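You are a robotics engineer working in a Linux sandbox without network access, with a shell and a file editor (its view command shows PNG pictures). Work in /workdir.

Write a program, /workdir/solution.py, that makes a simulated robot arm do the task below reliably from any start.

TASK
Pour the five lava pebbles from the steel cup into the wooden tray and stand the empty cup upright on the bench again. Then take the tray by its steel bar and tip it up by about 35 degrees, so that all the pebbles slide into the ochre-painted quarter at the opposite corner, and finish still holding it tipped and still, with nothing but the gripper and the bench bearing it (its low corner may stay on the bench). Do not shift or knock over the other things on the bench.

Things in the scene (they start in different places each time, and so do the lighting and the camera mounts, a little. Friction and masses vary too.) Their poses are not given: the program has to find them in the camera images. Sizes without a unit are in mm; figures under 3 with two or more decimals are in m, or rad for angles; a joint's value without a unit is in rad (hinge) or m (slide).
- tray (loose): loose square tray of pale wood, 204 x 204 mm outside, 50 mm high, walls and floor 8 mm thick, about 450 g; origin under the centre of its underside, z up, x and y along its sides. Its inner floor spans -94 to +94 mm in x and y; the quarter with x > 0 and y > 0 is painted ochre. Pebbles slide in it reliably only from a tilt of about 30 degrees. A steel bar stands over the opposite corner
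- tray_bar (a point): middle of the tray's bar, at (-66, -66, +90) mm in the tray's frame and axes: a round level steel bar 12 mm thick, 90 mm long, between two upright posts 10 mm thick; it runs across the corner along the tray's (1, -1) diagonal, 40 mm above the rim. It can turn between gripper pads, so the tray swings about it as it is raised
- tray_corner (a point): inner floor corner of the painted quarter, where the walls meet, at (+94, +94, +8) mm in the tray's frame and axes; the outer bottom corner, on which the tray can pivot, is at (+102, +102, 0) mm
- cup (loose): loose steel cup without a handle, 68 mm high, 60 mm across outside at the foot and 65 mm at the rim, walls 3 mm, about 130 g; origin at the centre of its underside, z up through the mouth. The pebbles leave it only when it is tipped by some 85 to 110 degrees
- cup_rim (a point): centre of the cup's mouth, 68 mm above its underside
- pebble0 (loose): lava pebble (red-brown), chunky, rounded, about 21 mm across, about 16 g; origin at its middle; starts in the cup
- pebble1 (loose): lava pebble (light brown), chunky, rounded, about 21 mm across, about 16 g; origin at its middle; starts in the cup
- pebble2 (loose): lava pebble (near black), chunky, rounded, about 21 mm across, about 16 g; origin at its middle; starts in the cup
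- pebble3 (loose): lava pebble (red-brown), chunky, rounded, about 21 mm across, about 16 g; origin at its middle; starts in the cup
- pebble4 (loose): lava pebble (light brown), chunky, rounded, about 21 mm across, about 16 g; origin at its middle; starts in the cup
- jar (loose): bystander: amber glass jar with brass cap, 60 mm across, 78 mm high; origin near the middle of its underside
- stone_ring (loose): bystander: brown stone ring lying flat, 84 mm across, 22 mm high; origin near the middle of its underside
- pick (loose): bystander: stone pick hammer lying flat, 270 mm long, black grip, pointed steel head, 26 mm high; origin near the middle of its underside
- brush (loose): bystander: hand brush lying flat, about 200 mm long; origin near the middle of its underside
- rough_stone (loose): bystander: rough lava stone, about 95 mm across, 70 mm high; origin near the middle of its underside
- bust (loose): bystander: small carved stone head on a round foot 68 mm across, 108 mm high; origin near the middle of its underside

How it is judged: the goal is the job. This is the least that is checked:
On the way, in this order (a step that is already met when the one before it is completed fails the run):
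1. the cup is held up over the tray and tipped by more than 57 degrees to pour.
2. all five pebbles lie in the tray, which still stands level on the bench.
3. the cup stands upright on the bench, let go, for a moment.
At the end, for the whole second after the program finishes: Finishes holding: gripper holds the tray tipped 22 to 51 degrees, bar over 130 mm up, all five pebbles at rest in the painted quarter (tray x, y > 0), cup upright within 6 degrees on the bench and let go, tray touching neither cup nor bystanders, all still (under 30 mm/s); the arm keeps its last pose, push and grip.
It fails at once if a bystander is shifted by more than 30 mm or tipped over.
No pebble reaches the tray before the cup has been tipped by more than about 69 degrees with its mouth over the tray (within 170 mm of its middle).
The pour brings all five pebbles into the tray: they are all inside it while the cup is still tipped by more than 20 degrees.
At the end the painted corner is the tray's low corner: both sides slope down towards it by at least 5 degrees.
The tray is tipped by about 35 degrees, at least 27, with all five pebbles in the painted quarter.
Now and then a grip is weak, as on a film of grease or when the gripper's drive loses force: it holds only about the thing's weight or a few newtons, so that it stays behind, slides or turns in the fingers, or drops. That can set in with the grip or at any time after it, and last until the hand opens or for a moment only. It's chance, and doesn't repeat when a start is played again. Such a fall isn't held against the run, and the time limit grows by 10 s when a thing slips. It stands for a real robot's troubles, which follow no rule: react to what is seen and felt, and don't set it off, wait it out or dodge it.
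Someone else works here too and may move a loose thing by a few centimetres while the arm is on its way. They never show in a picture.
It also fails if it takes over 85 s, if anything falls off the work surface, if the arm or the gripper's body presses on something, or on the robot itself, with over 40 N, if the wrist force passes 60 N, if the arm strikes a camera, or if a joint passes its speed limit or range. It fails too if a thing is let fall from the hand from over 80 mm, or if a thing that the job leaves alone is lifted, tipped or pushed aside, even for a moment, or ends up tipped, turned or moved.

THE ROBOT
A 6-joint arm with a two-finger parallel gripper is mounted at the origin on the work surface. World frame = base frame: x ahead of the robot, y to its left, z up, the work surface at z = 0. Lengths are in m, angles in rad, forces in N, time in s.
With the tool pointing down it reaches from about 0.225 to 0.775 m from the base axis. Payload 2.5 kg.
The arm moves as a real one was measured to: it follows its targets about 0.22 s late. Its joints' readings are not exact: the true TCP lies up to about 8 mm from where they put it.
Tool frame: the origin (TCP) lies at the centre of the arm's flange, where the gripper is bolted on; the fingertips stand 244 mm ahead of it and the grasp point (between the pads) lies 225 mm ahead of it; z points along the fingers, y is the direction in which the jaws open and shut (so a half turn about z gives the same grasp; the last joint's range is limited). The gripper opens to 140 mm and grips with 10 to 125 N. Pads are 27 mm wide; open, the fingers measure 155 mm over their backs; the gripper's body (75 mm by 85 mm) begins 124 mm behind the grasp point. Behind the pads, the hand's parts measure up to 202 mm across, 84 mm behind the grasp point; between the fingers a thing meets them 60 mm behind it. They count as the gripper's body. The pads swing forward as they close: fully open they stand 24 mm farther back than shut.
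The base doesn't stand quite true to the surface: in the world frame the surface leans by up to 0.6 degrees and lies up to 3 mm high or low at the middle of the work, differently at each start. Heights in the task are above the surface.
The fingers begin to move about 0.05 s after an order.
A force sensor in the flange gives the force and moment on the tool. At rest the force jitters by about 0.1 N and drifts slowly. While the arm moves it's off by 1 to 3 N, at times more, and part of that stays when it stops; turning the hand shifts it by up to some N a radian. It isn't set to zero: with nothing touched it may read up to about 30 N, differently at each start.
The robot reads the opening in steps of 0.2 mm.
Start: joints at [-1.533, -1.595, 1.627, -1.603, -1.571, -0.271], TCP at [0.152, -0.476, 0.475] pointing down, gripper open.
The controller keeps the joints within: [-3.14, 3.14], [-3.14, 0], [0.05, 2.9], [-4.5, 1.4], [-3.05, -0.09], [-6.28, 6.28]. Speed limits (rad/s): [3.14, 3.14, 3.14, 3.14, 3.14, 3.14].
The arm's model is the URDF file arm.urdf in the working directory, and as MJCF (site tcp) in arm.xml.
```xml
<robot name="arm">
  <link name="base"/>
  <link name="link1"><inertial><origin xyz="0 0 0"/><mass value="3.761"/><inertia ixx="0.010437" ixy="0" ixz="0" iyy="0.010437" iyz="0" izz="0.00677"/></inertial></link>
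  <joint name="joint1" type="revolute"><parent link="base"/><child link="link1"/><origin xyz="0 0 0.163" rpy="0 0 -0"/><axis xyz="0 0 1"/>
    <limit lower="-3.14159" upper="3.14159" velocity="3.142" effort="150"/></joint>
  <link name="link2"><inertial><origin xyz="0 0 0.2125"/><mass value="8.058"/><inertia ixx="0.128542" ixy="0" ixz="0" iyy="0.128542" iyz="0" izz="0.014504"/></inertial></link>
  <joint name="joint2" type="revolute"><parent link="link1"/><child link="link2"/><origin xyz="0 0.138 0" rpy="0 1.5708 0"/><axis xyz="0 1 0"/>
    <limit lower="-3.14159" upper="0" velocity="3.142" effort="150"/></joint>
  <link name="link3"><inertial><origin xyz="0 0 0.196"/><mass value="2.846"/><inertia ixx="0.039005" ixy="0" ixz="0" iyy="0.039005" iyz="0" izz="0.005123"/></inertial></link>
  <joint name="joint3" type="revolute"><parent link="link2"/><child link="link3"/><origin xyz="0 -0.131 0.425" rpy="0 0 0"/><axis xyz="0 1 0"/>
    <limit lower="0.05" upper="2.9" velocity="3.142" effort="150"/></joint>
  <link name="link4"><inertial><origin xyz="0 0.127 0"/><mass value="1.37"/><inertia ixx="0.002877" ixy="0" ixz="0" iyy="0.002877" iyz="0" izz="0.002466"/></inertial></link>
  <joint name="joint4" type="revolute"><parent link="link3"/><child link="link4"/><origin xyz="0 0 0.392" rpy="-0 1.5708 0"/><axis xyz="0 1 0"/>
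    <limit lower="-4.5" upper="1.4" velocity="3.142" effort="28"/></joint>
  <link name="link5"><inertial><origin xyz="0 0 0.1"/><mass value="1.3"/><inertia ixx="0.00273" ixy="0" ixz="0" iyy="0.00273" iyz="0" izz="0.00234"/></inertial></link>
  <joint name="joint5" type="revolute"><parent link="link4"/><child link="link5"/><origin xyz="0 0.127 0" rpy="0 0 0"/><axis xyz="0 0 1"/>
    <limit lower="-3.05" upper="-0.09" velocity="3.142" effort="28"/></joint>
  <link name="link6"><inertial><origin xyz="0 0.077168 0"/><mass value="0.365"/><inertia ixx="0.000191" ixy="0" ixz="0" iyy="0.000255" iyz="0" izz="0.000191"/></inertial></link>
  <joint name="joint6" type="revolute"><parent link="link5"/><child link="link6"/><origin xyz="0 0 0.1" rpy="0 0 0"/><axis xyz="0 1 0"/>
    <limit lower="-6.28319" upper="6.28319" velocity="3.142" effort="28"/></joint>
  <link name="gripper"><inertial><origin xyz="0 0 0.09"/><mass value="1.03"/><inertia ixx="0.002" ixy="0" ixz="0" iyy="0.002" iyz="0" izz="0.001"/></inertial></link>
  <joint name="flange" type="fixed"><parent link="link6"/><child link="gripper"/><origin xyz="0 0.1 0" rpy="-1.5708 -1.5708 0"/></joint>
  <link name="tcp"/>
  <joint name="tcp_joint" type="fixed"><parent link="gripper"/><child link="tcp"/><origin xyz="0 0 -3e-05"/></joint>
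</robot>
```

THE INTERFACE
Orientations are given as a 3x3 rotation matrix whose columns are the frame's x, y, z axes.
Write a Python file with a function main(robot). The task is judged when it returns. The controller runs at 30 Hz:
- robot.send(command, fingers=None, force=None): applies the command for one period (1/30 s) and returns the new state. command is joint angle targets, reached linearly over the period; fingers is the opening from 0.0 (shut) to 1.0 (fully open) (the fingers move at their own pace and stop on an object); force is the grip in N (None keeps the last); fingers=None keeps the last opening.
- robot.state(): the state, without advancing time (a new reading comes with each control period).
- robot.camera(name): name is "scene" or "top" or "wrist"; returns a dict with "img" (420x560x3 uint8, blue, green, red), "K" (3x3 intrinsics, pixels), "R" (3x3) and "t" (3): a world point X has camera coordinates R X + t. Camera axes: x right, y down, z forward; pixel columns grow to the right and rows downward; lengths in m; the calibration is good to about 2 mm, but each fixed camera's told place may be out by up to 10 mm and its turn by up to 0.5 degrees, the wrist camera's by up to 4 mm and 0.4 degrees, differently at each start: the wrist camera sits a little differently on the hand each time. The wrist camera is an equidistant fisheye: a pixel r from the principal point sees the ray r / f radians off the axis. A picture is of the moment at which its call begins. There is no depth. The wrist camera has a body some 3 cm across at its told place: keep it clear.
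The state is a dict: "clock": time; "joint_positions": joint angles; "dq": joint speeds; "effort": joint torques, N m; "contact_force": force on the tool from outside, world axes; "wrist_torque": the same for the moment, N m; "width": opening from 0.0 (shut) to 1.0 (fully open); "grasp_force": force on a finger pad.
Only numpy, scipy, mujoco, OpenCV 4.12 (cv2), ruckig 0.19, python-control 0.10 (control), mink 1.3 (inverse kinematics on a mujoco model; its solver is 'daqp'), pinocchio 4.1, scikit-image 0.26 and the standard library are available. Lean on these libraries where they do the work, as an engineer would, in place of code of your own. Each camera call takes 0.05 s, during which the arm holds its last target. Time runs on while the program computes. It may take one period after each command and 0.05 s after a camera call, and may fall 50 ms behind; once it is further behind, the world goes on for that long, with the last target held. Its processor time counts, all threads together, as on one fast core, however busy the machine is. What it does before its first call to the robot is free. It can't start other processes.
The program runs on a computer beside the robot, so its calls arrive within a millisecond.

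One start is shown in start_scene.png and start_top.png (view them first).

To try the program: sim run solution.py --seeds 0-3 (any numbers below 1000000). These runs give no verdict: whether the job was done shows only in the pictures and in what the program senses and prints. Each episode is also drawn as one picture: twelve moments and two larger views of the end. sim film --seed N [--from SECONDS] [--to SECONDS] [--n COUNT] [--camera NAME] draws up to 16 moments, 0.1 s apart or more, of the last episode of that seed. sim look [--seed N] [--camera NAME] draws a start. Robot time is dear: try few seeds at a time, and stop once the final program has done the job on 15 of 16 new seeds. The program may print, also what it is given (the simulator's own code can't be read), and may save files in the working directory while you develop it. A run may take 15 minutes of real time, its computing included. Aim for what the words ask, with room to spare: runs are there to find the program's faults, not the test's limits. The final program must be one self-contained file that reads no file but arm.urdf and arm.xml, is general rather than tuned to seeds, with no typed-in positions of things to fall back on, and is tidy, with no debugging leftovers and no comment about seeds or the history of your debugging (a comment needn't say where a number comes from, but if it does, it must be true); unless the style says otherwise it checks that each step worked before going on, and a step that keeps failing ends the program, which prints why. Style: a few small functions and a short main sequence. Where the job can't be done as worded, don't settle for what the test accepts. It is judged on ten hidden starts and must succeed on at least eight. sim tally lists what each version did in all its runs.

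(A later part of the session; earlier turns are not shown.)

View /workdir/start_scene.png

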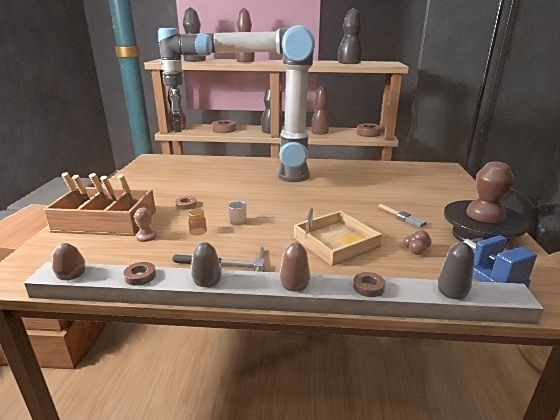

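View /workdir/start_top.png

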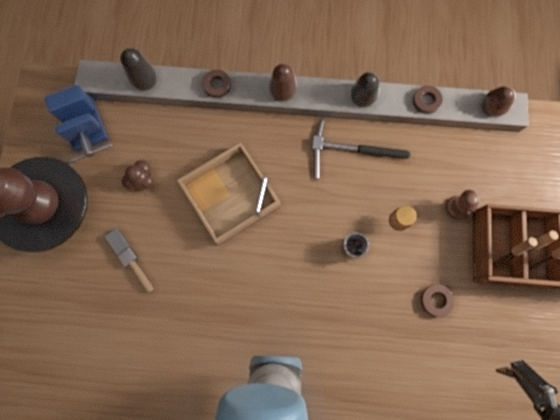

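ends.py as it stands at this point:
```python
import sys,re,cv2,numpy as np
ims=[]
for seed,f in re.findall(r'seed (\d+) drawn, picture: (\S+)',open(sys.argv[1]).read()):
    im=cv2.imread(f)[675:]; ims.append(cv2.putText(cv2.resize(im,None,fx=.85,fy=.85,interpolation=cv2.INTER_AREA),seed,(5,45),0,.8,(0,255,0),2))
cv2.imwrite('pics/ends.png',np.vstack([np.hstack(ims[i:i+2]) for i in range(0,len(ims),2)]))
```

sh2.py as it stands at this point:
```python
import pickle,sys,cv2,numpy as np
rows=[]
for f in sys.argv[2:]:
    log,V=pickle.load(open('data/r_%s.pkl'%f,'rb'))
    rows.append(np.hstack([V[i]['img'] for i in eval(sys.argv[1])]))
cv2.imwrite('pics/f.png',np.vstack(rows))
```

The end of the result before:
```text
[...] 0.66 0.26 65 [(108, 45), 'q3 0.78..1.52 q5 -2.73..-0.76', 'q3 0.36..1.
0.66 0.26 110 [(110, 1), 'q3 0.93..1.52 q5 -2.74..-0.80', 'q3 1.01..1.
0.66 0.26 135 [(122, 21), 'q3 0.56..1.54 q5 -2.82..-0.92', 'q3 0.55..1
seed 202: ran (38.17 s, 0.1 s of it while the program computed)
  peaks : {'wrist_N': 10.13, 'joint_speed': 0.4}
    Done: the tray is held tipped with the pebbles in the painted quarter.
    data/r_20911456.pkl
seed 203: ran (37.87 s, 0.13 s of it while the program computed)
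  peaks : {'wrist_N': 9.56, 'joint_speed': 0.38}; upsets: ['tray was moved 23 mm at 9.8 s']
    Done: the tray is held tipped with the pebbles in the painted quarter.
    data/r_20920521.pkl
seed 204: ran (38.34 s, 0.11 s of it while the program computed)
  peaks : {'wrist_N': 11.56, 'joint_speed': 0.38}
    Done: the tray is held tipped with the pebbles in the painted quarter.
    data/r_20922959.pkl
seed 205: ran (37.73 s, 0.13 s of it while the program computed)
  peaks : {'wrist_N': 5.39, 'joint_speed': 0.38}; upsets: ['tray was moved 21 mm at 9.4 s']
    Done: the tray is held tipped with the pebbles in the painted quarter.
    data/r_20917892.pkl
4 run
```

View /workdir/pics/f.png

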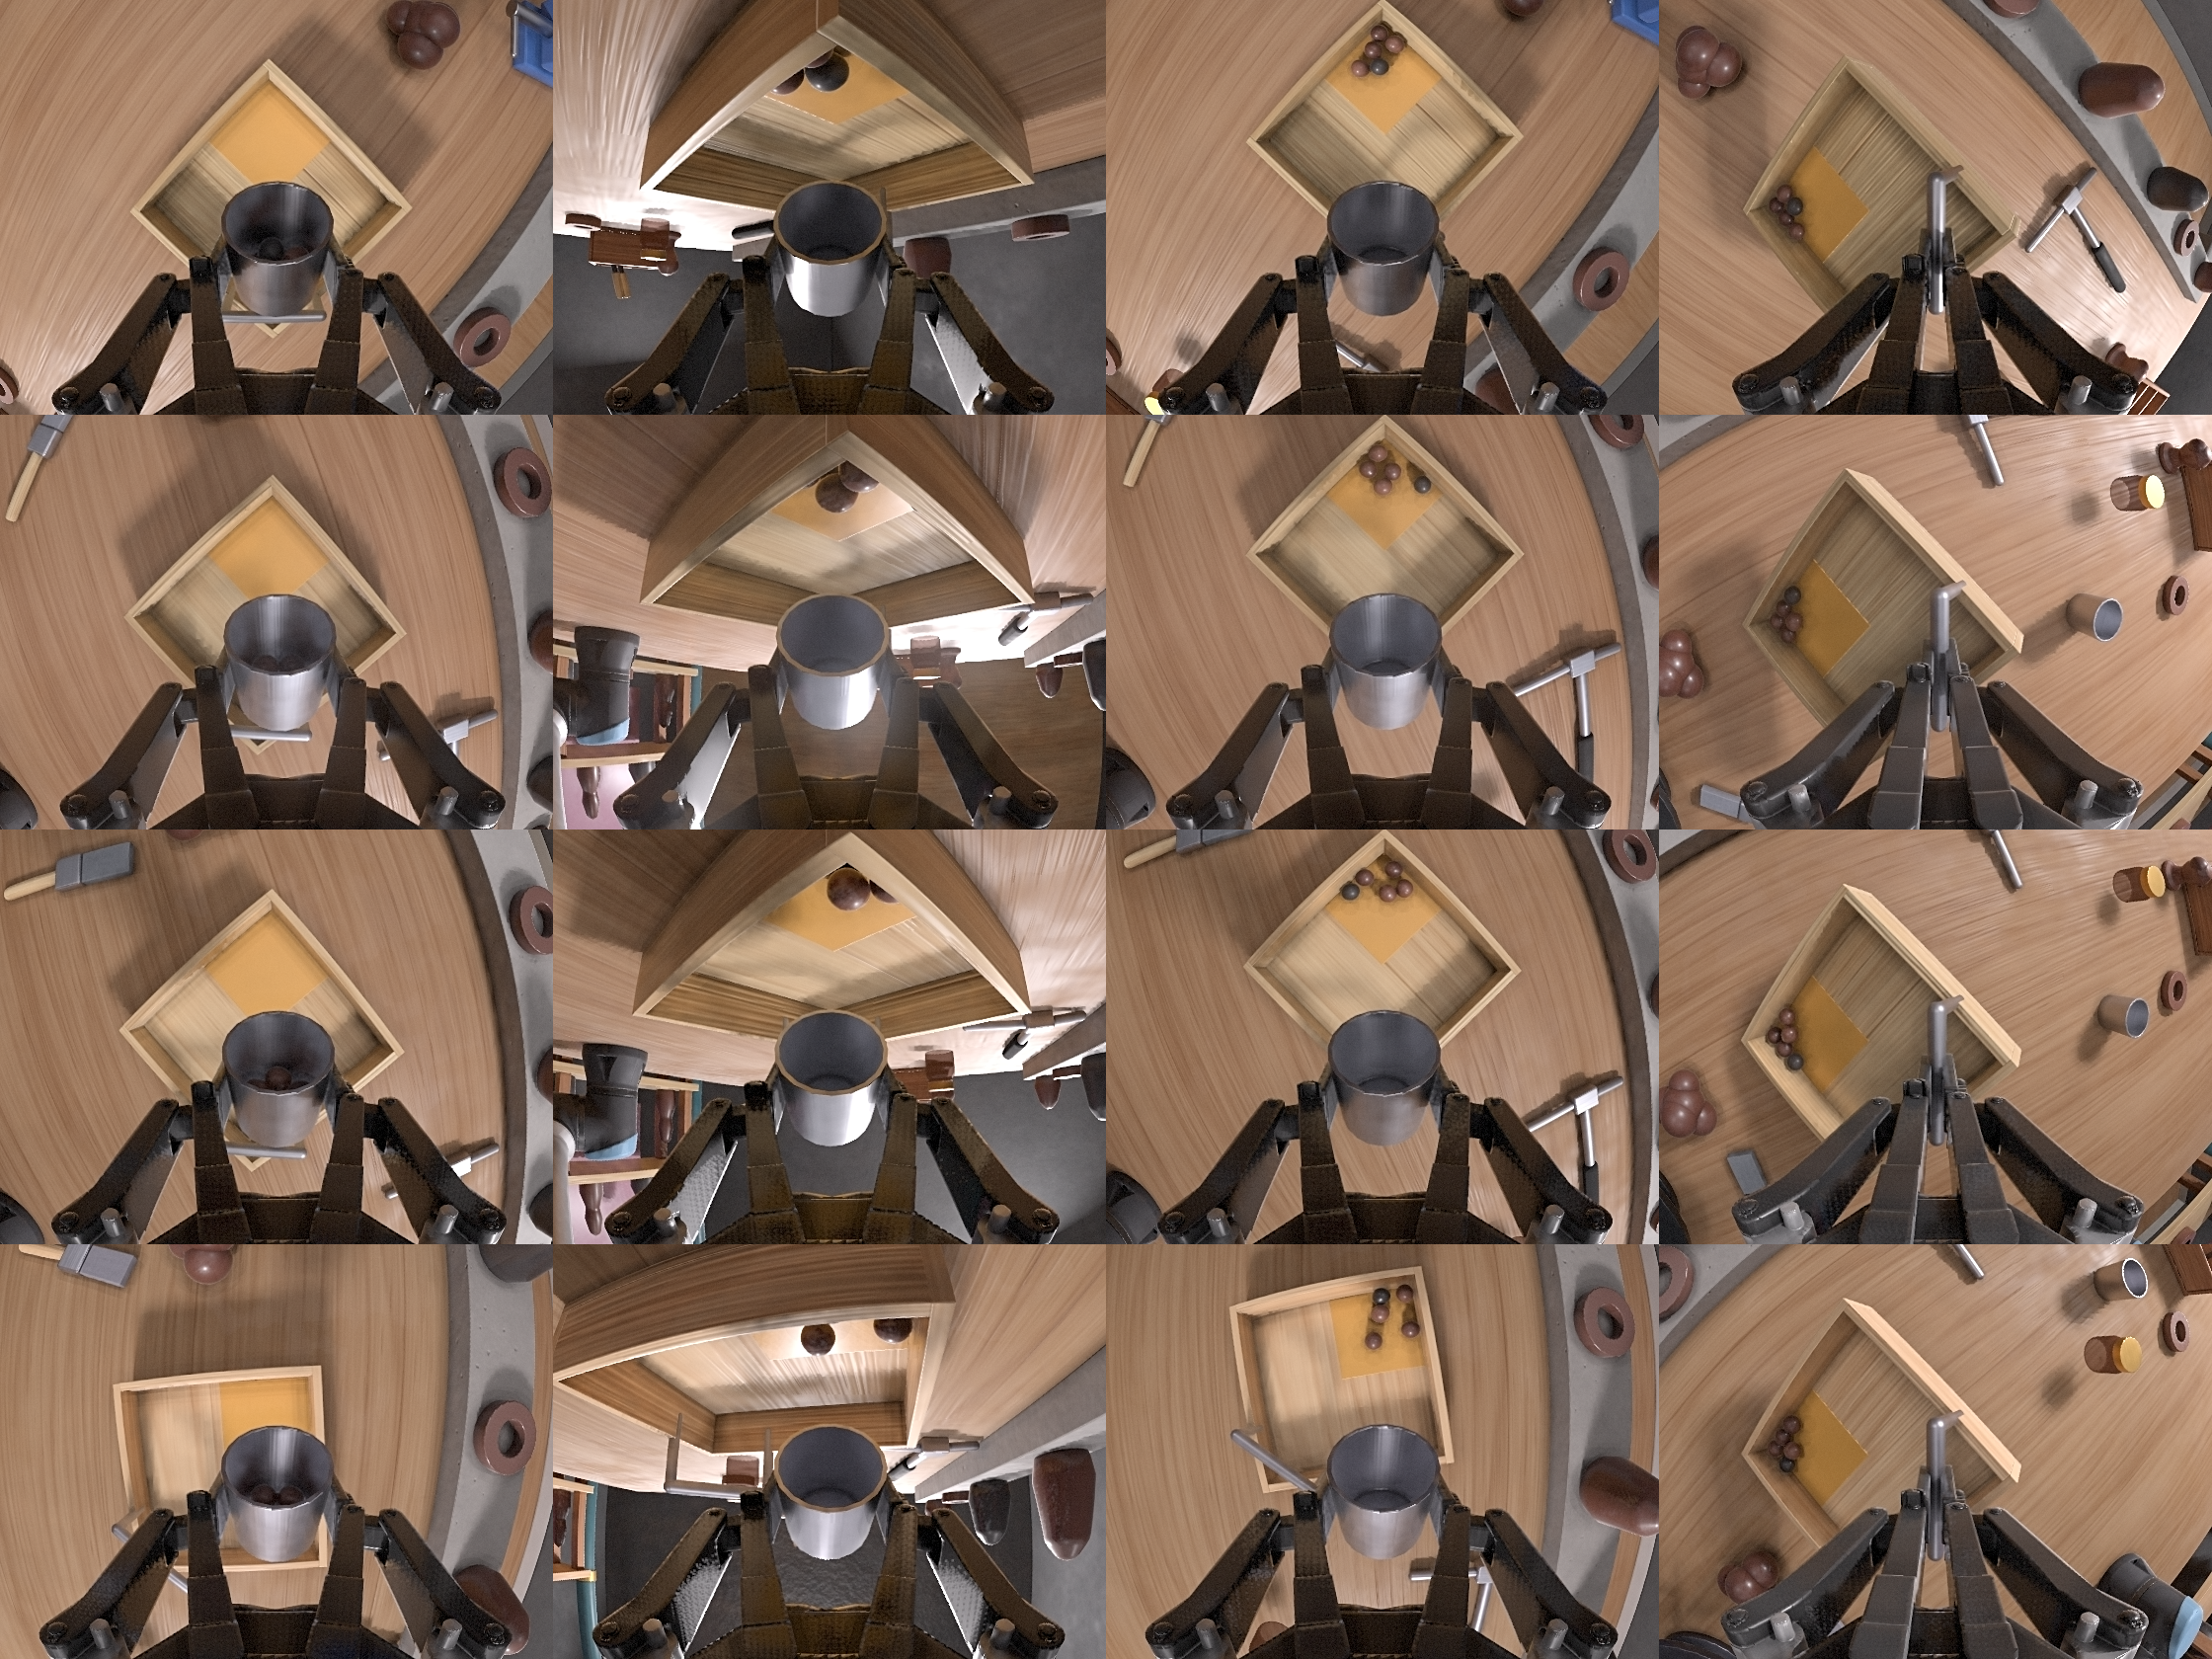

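```bash
cd /workdir; sim run solution.py --seeds 300-307 > a.txt; sed 's/(forces.*limit)//' a.txt | grep -v -E 'drawn|printed'; python3 ends.py a.txt
```

View /workdir/pics/ends.png

```text
seed 300: ran (38.18 s, 0.15 s of it while the program computed)
  peaks : {'wrist_N': 13.29, 'joint_speed': 0.38}; upsets: ['tray was moved 15 mm at 9.7 s']
    Done: the tray is held tipped with the pebbles in the painted quarter.
seed 301: ran (44.57 s, 0.15 s of it while the program computed)
  peaks : {'wrist_N': 9.28, 'joint_speed': 0.39}; upsets: ['tray was moved 23 mm at 9.7 s']
    Done: the tray is held tipped with the pebbles in the painted quarter.
seed 302: ran (37.34 s, 0.14 s of it while the program computed)
  peaks : {'wrist_N': 8.52, 'joint_speed': 0.38}; upsets: ['tray was moved 35 mm at 9.8 s']
    Done: the tray is held tipped with the pebbles in the painted quarter.
seed 303: ran (36.55 s, 0.15 s of it while the program computed)
  peaks : {'wrist_N': 11.47, 'joint_speed': 0.38}
    Done: the tray is held tipped with the pebbles in the painted quarter.
seed 304: ran (37.25 s, 0.12 s of it while the program computed)
  peaks : {'wrist_N': 10.78, 'joint_speed': 0.38}
    Done: the tray is held tipped with the pebbles in the painted quarter.
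seed 305: ran (45.24 s, 0.14 s of it while the program computed)
  peaks : {'wrist_N': 8.04, 'joint_speed': 0.38}; upsets: ['tray was moved 32 mm at 10.3 s']
    Stopped: the tray is tipped, but only 3 pebbles are seen in the painted quarter
seed 306: ran (36.22 s, 0.25 s of it while the program computed)
  peaks : {'wrist_N': 9.39, 'joint_speed': 0.38}; upsets: ['tray was moved 31 mm at 9.5 s']
    Done: the tray is held tipped with the pebbles in the painted quarter.
seed 307: ran (39.82 s, 0.15 s of it while the program computed)
  peaks : {'wrist_N': 10.44, 'joint_speed': 0.39}
    Done: the tray is held tipped with the pebbles in the painted quarter.
8 run
```

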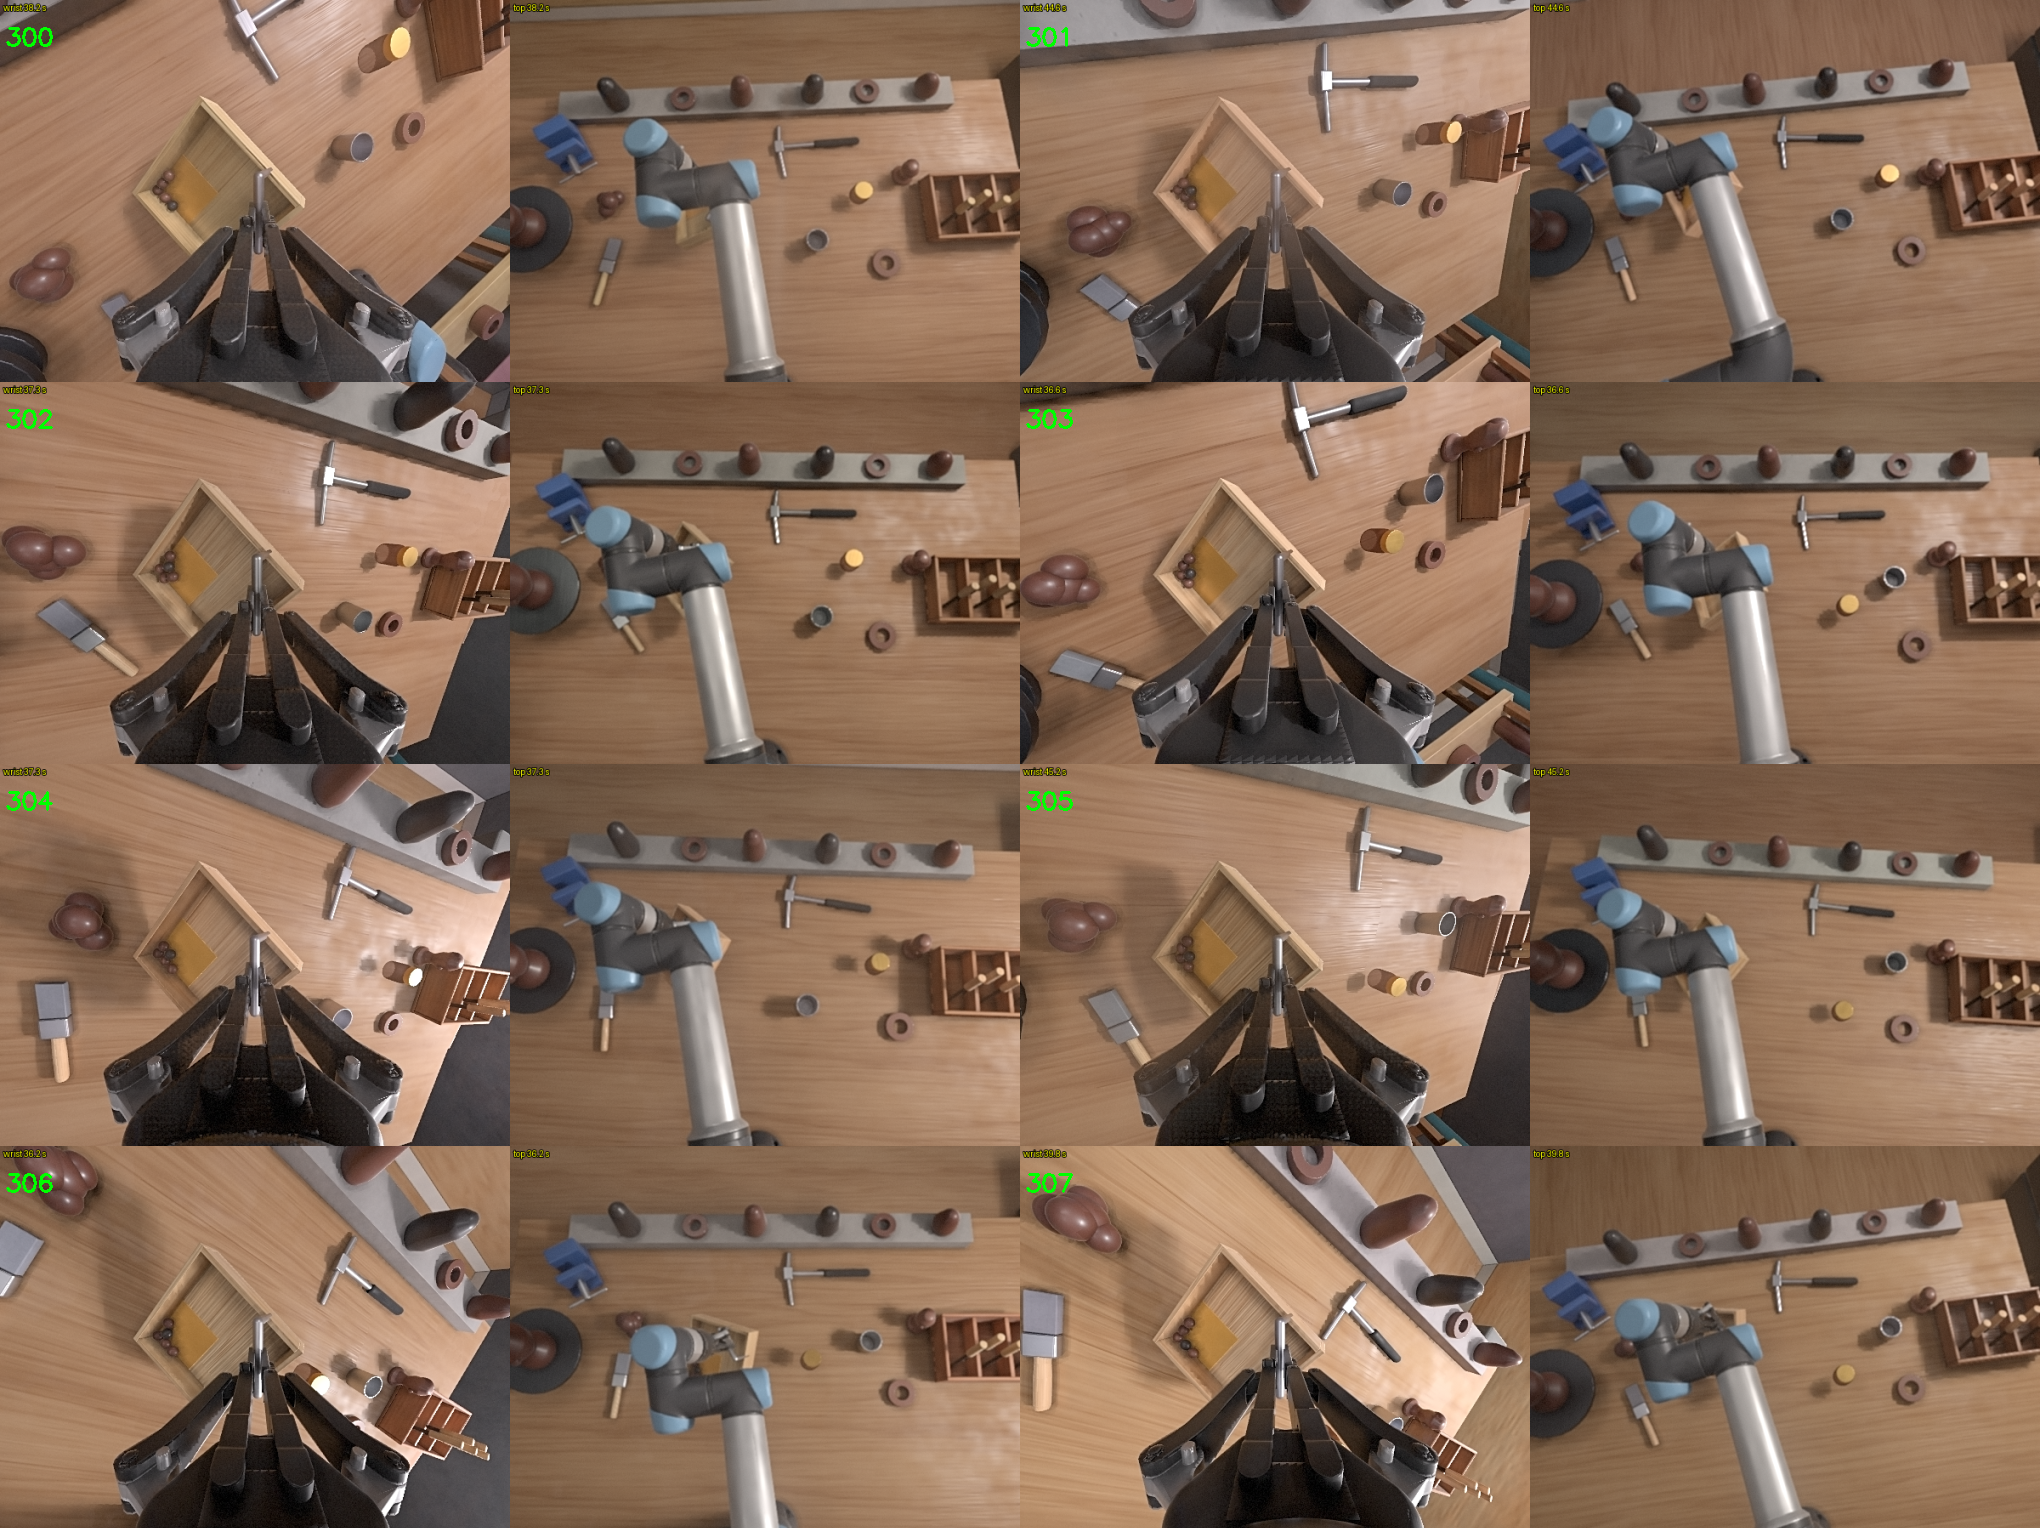

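```bash
cd /workdir; sim run solution.py --seeds 308-315 > b.txt; sed 's/(forces.*limit)//' b.txt | grep -v -E 'drawn|printed'; python3 ends.py b.txt; python3 - <<'E'
import re,cv2,numpy as np
ims=[cv2.putText(cv2.resize(cv2.imread(f)[675+175:675+285,155:265],None,fx=4,fy=4,interpolation=cv2.INTER_CUBIC),s,(5,25),0,.8,(0,255,0),2) for s,f in re.findall(r'seed (\d+) drawn, picture: (\S+)',open('a.txt').read()+open('b.txt').read())]
cv2.imwrite('pics/f.png',np.vstack([np.hstack(ims[i:i+4]) for i in range(0,16,4)]))
E
```

View /workdir/pics/ends.png

View /workdir/pics/f.png

```text
seed 308: ran (40.51 s, 0.11 s of it while the program computed)
  peaks : {'wrist_N': 11.31, 'joint_speed': 0.38}; upsets: ['tray was moved 21 mm at 9.7 s']
    Done: the tray is held tipped with the pebbles in the painted quarter.
seed 309: ran (43.54 s, 0.21 s of it while the program computed)
  peaks : {'wrist_N': 11.25, 'joint_speed': 0.38}
    Stopped: the tray is tipped, but only 2 pebbles are seen in the painted quarter
seed 310: ran (37.77 s, 0.13 s of it while the program computed)
  peaks : {'wrist_N': 7.66, 'joint_speed': 0.38}
    Done: the tray is held tipped with the pebbles in the painted quarter.
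seed 311: ran (37.15 s, 0.15 s of it while the program computed)
  peaks : {'wrist_N': 8.87, 'joint_speed': 0.38}
    Done: the tray is held tipped with the pebbles in the painted quarter.
seed 312: ran (37.41 s, 0.07 s of it while the program computed)
  peaks : {'wrist_N': 14.17, 'joint_speed': 0.38}; upsets: ['tray was moved 31 mm at 9.6 s']
    Done: the tray is held tipped with the pebbles in the painted quarter.
seed 313: ran (36.13 s, 0.13 s of it while the program computed)
  peaks : {'wrist_N': 6.81, 'joint_speed': 0.38}; upsets: ['tray was moved 16 mm at 9.2 s']
    Done: the tray is held tipped with the pebbles in the painted quarter.
seed 314: ran (43.92 s, 0.15 s of it while the program computed)
  peaks : {'wrist_N': 9.26, 'joint_speed': 0.38}; upsets: ['tray was moved 18 mm at 9.9 s']
    Stopped: the tray is tipped, but only 4 pebbles are seen in the painted quarter
seed 315: ran (37.38 s, 0.15 s of it while the program computed)
  peaks : {'wrist_N': 10.22, 'joint_speed': 0.38}
    Done: the tray is held tipped with the pebbles in the painted quarter.
8 run
```

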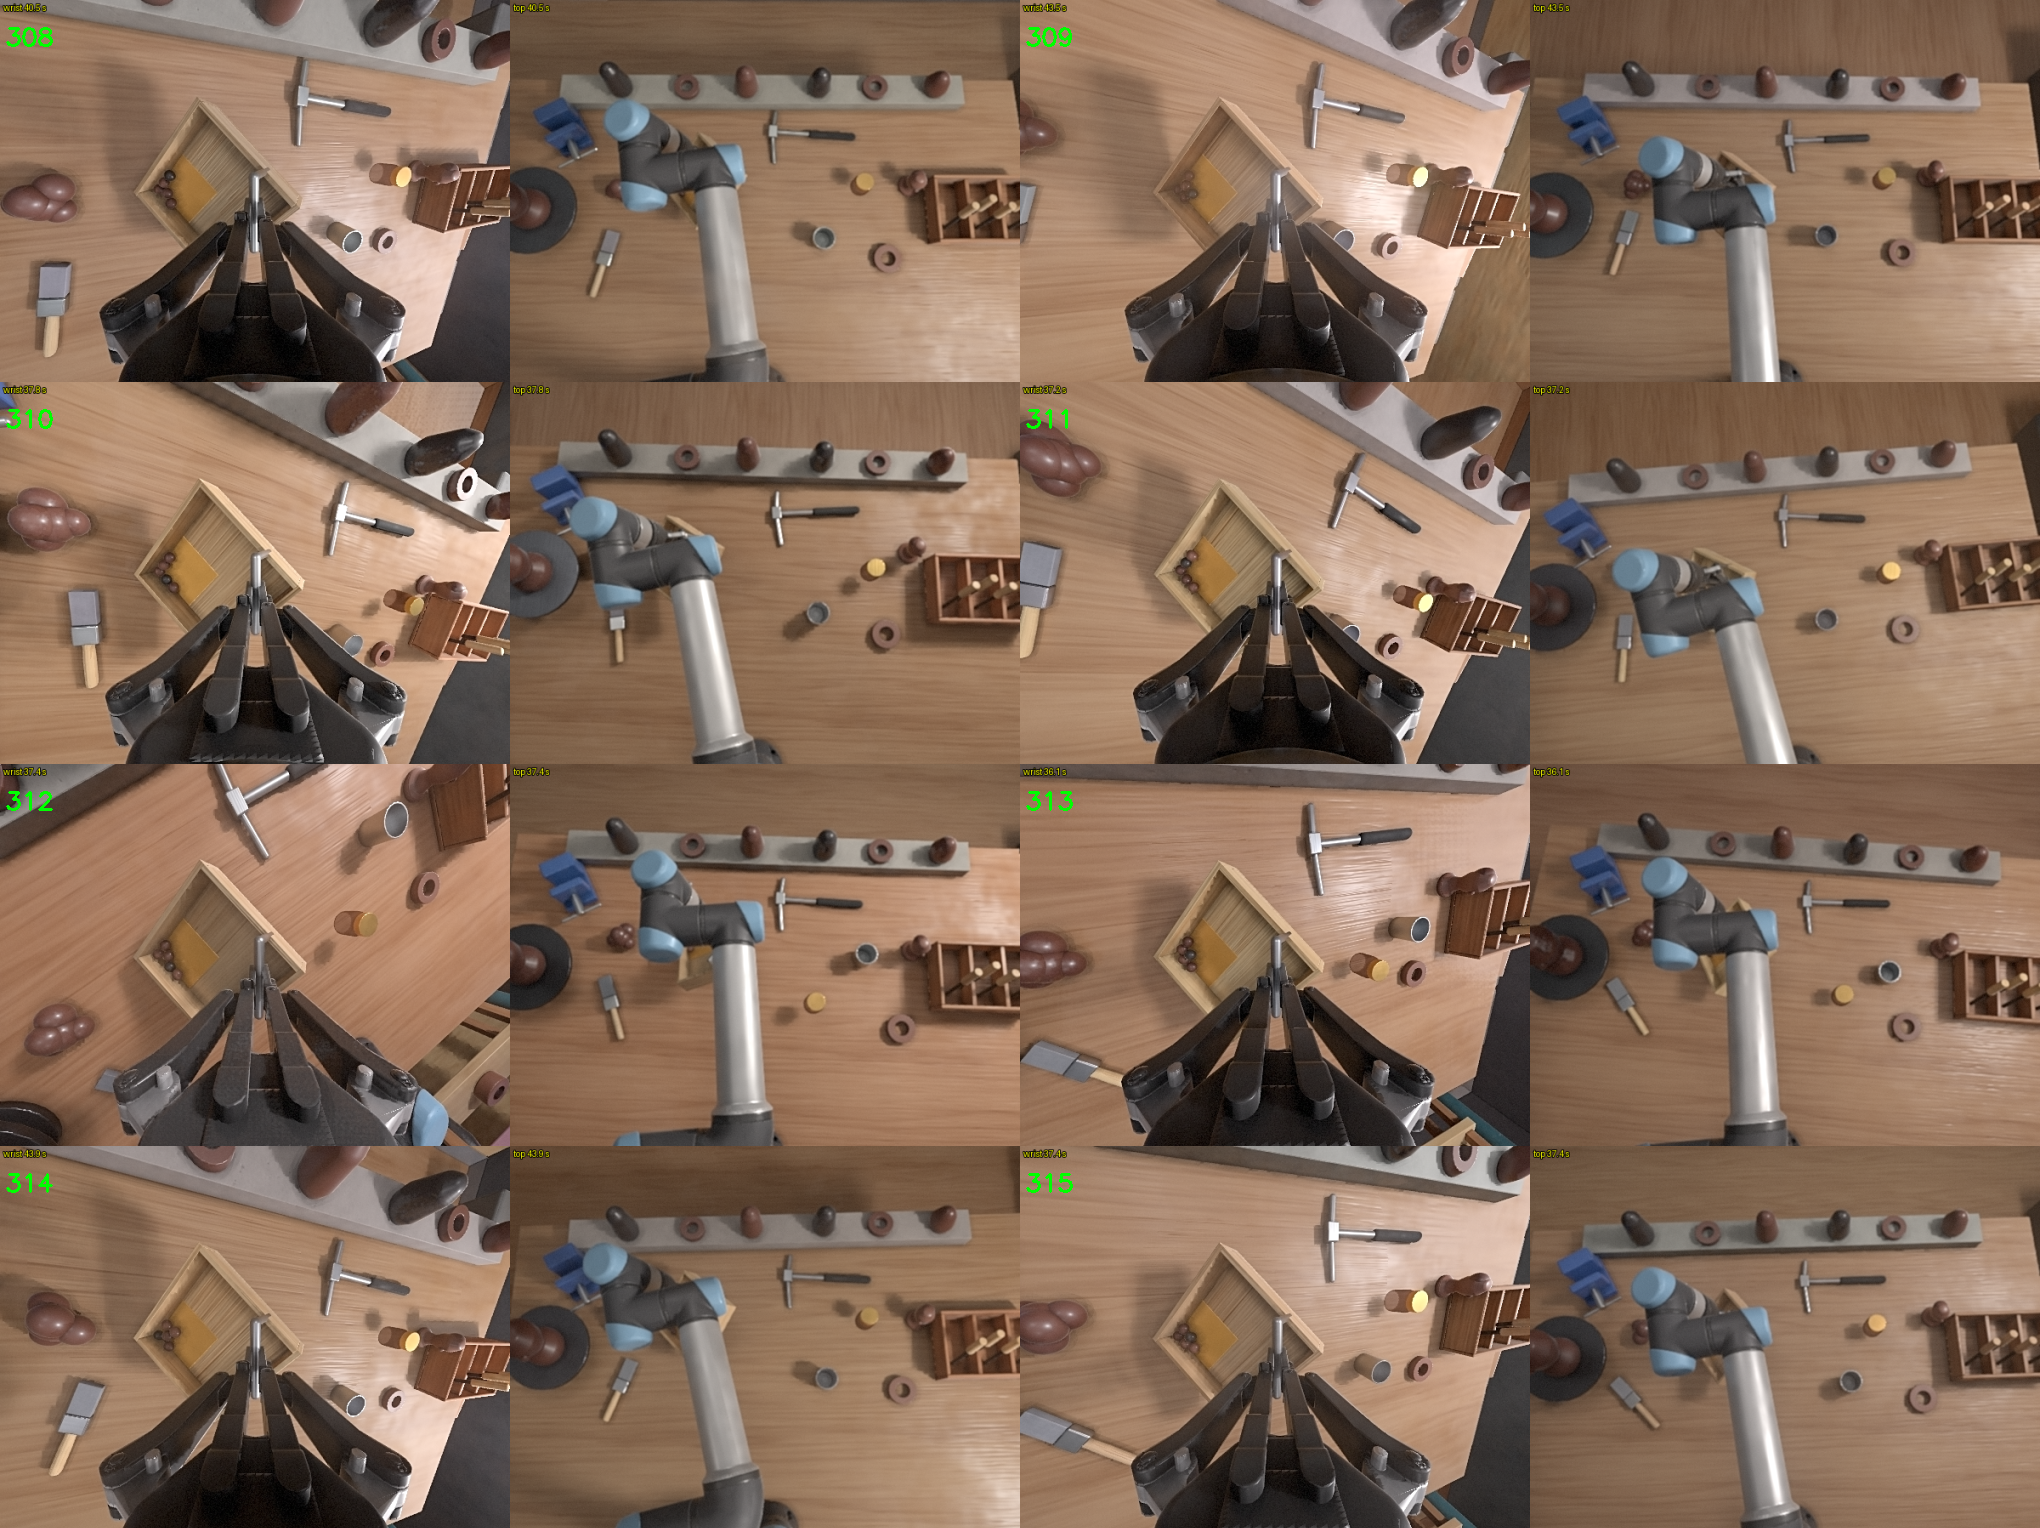

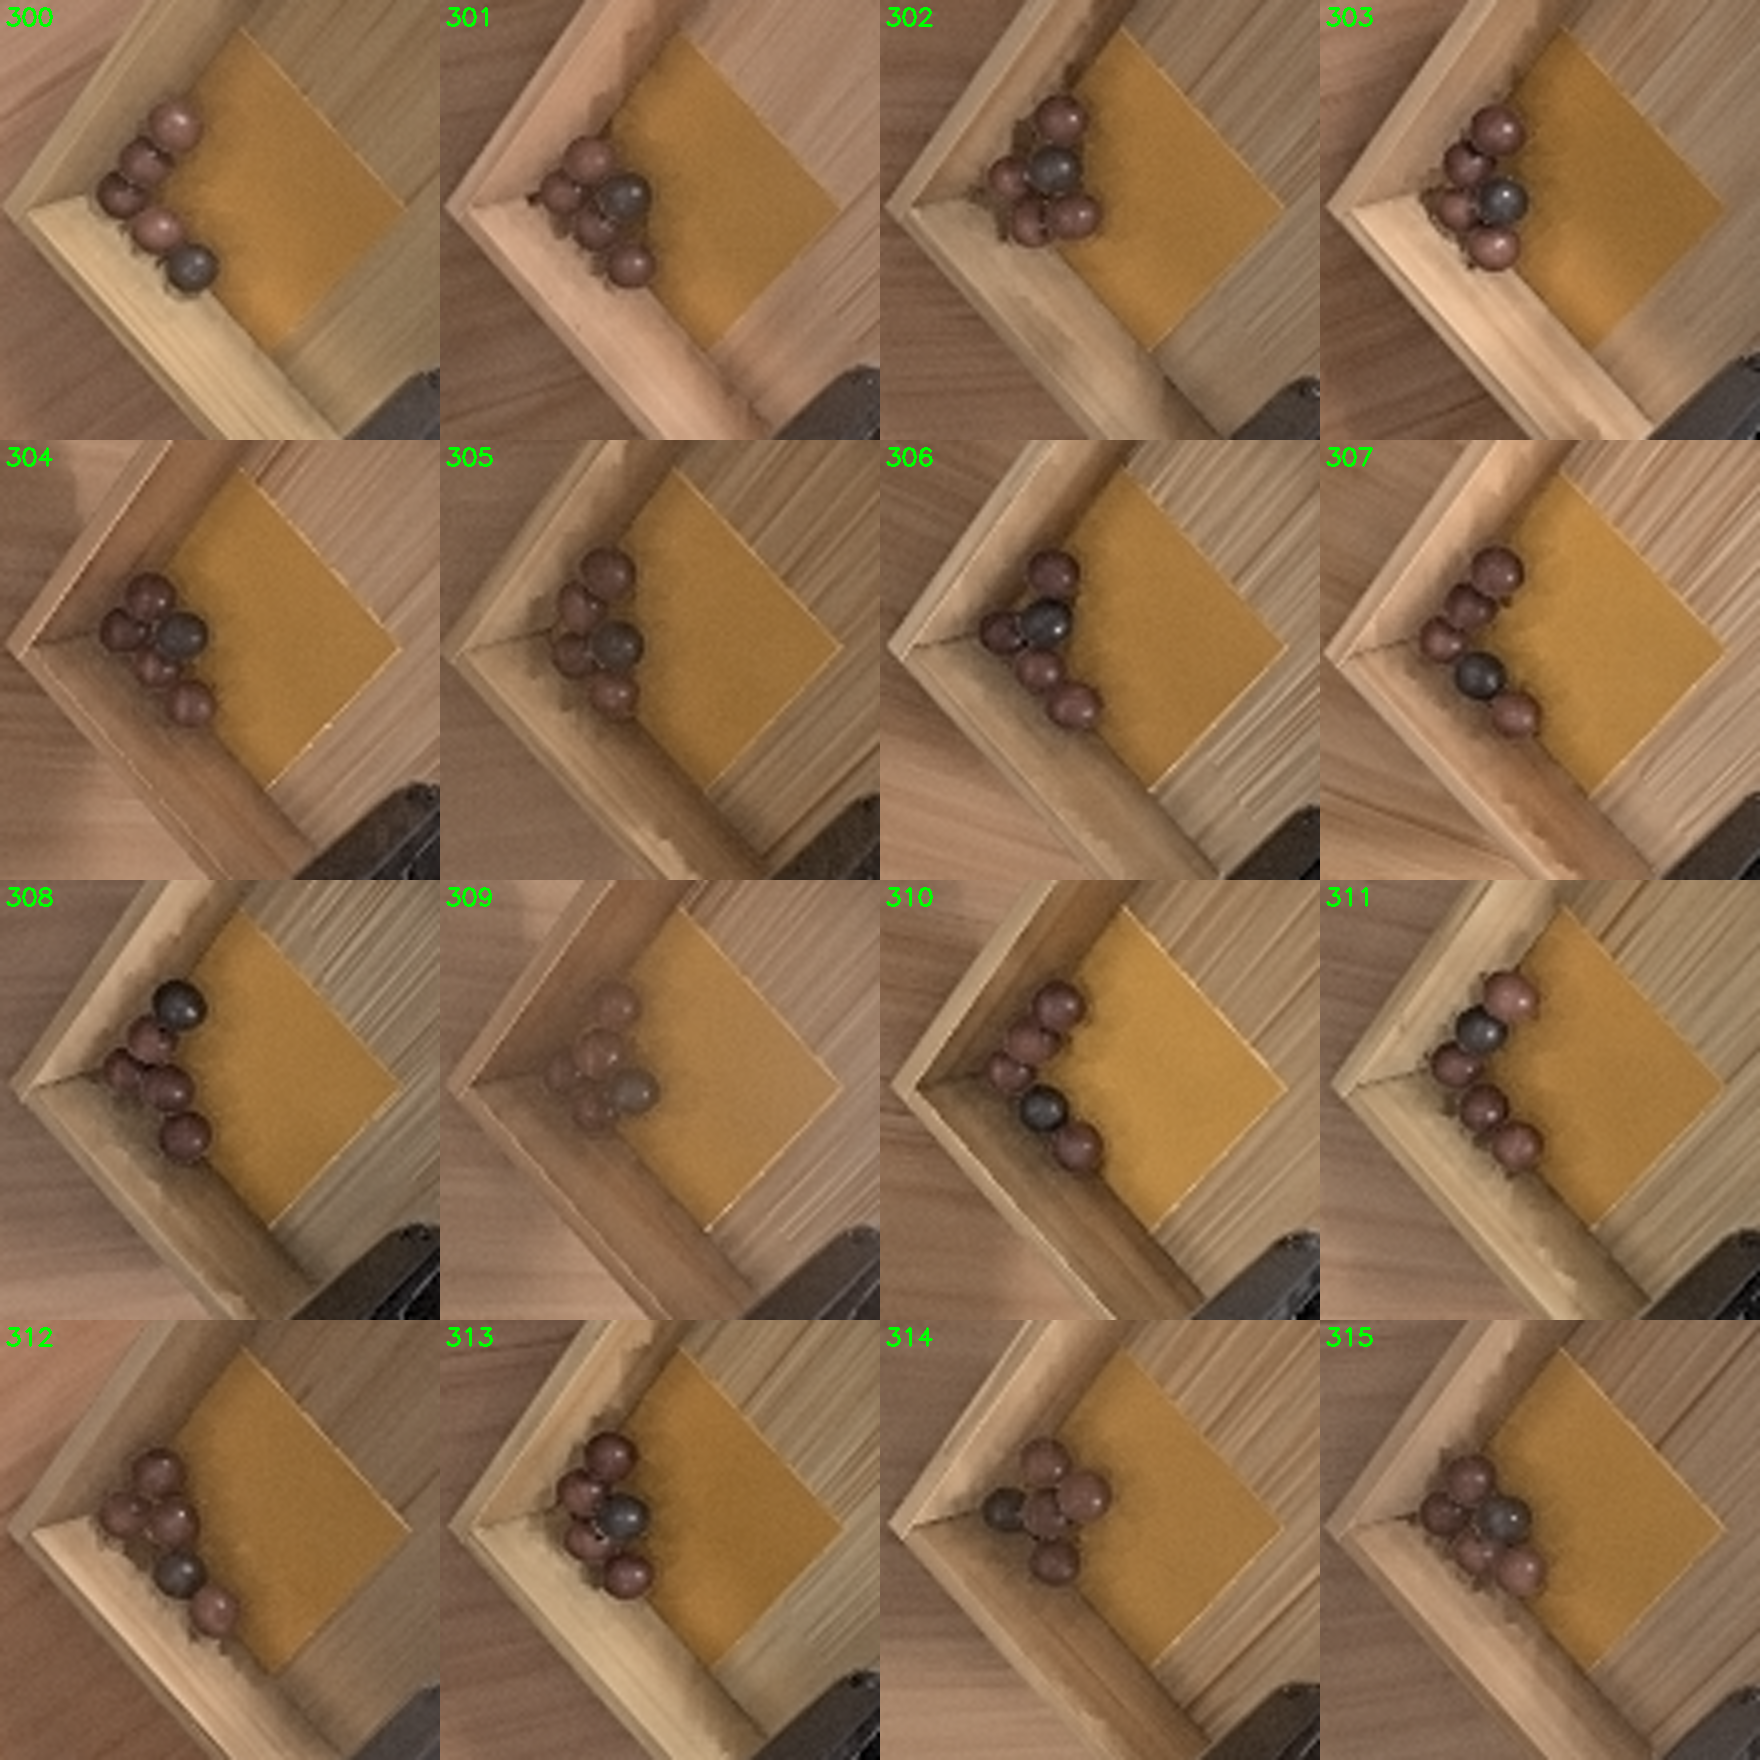

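```bash
cd /workdir; for s in $(seq 300 315); do sim film --seed $s --from 0 --to 60 --n 4 --camera top; done > c.txt; python3 - <<'E'
import re,cv2,numpy as np
out=[]
for f in re.findall(r'picture: (\S+)',open('c.txt').read()):
    im=cv2.imread(f); h,w=im.shape[0]//2,im.shape[1]//2
    a,b=[cv2.cvtColor(x,6)[110:380,60:560] for x in (im[:h,:w],im[h:,w:])]
    b=np.clip(b*(np.median(a)/np.median(b)),0,255).astype('u1')
    out.append(cv2.putText(np.dstack([b,b,a]).copy(),f[-7:-4],(5,260),0,.7,(0,255,0),2))
cv2.imwrite('pics/f.png',np.vstack([np.hstack(out[i:i+4]) for i in range(0,16,4)]))
E
sim tally solution.py | tail -8; grep -n -i -E 'dbg|seed|open\(' solution.py; mkdir -p dev; mv *.py *.sh *.txt dev/; mv dev/solution.py .; ls
```

View /workdir/pics/f.png

```text
version 14, dev_24.py: 1 runs, on seeds 24; peak wrist force 7 N, highest fall 42 mm, largest shift of a thing to be left alone 0 mm
version 15, dev_25.py: 1 runs, on seeds 25; peak wrist force 6 N, highest fall 37 mm, largest shift of a thing to be left alone 0 mm
version 16, solution.py: 8 runs, on seeds 100-107; peak wrist force 14 N, highest fall 42 mm, largest shift of a thing to be left alone 6 mm
version 17, dev_26.py: 1 runs, on seeds 26; peak wrist force 6 N, highest fall 81 mm, largest shift of a thing to be left alone 0 mm
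version 18, dev_105.py: 1 runs, on seeds 105; peak wrist force 9 N, highest fall 43 mm, largest shift of a thing to be left alone 0 mm
version 19, solution.py: 8 runs, on seeds 200-207; peak wrist force 12 N, highest fall 44 mm, largest shift of a thing to be left alone 0 mm
version 20, dev.py: 4 runs, on seeds 202-205; peak wrist force 12 N, highest fall 47 mm, largest shift of a thing to be left alone 0 mm
version 21, solution.py as it stands: 16 runs, on seeds 300-315; peak wrist force 14 N, highest fall 43 mm, largest shift of a thing to be left alone 0 mm
250:        best = differential_evolution(cost, np.c_[-span, span][free], x0=np.zeros(free.sum()), seed=0,
arm.urdf
arm.xml
data
dev
pics
solution.py
start_scene.png
start_top.png
```

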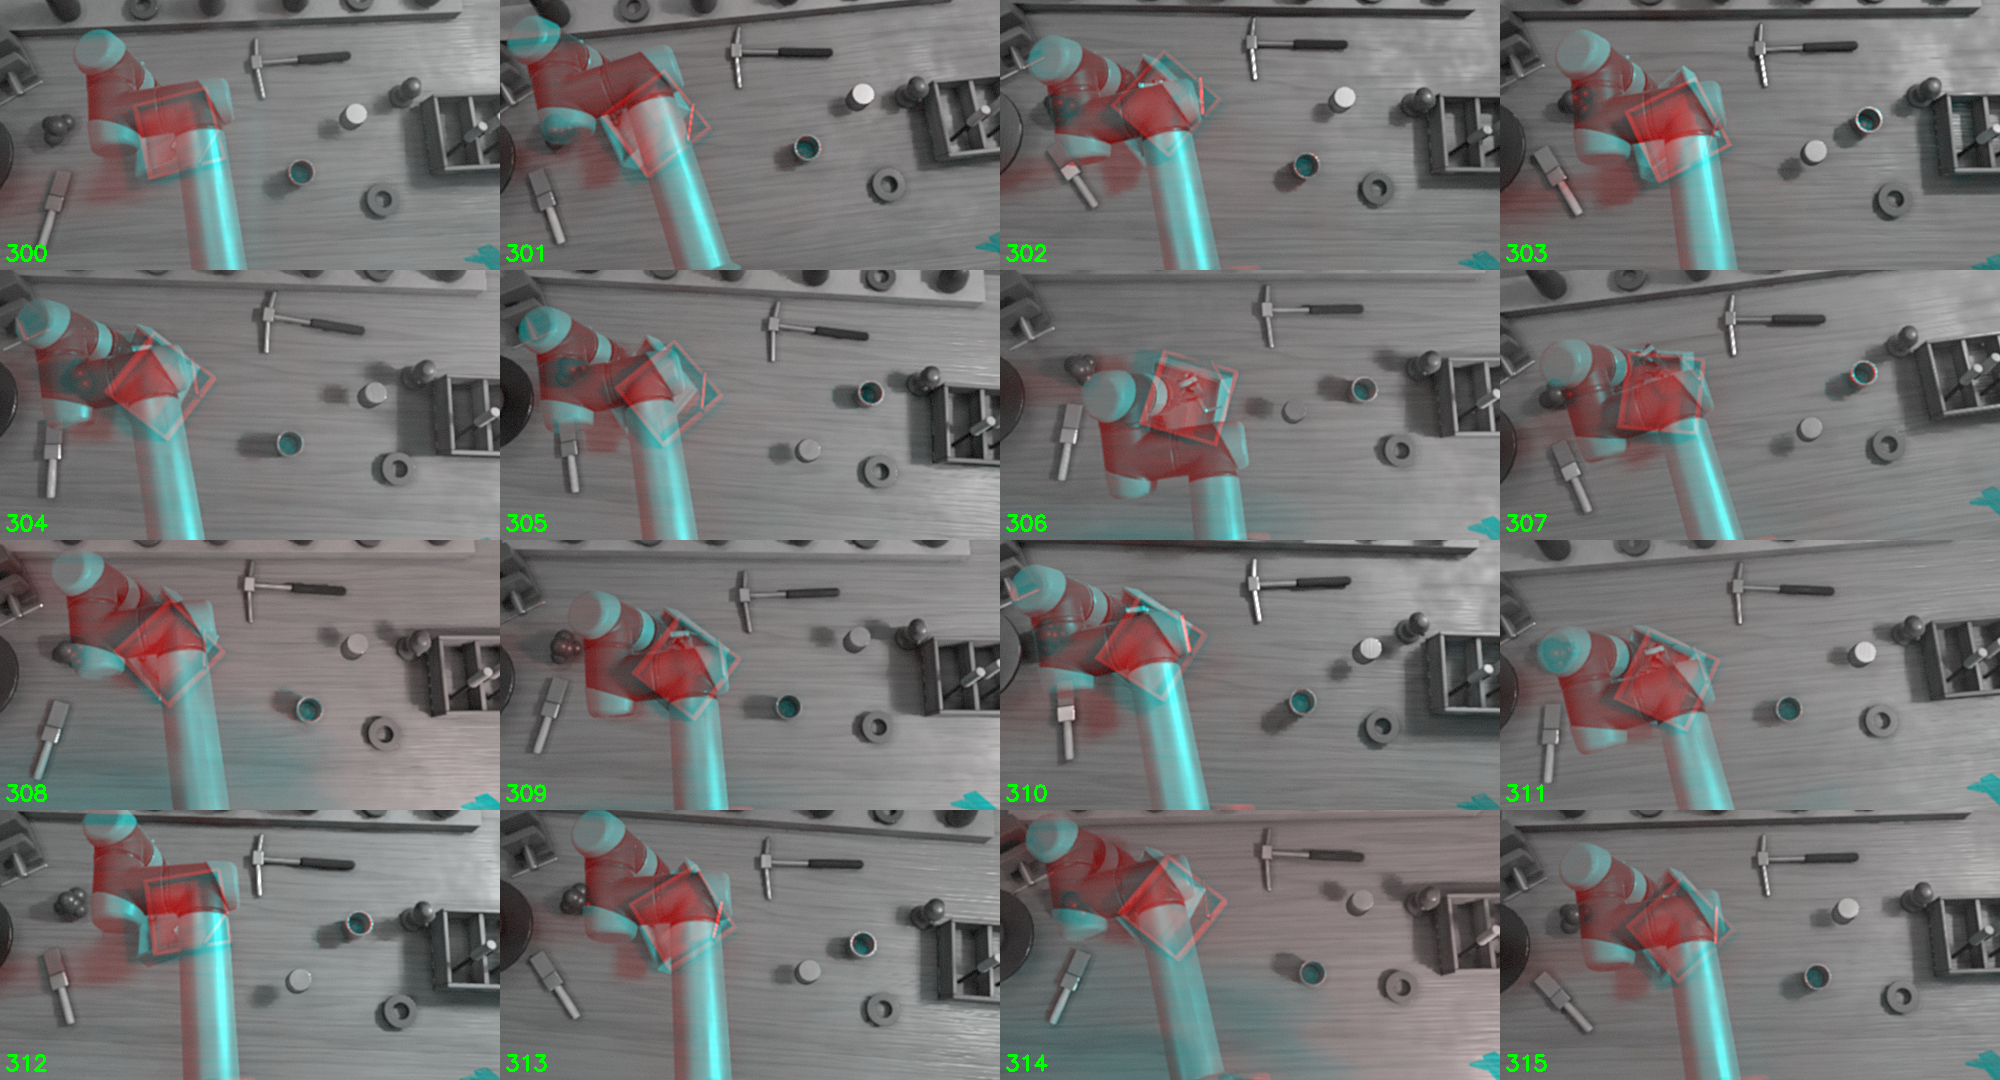

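```bash
cd /workdir; sim tally
```

```text
versions 1-9: 31 runs
version 10, dev_21.py: 1 runs, on seeds 21; peak wrist force 7 N, highest fall 43 mm, largest shift of a thing to be left alone 0 mm
version 11, dev_20.py: 1 runs, on seeds 20; peak wrist force 10 N, highest fall 94 mm, largest shift of a thing to be left alone 0 mm
version 12, dev_22.py: 1 runs, on seeds 22; peak wrist force 9 N, highest fall 44 mm, largest shift of a thing to be left alone 0 mm
version 13, dev_26.py: 1 runs, on seeds 26; peak wrist force 5 N, highest fall 78 mm, largest shift of a thing to be left alone 0 mm
version 14, dev_24.py: 1 runs, on seeds 24; peak wrist force 7 N, highest fall 42 mm, largest shift of a thing to be left alone 0 mm
version 15, dev_25.py: 1 runs, on seeds 25; peak wrist force 6 N, highest fall 37 mm, largest shift of a thing to be left alone 0 mm
version 16, solution.py: 8 runs, on seeds 100-107; peak wrist force 14 N, highest fall 42 mm, largest shift of a thing to be left alone 6 mm
version 17, dev_26.py: 1 runs, on seeds 26; peak wrist force 6 N, highest fall 81 mm, largest shift of a thing to be left alone 0 mm
version 18, dev_105.py: 1 runs, on seeds 105; peak wrist force 9 N, highest fall 43 mm, largest shift of a thing to be left alone 0 mm
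version 19, solution.py: 8 runs, on seeds 200-207; peak wrist force 12 N, highest fall 44 mm, largest shift of a thing to be left alone 0 mm
version 20, dev.py: 4 runs, on seeds 202-205; peak wrist force 12 N, highest fall 47 mm, largest shift of a thing to be left alone 0 mm
version 21, solution.py as it stands: 16 runs, on seeds 300-315; peak wrist force 14 N, highest fall 43 mm, largest shift of a thing to be left alone 0 mm
```

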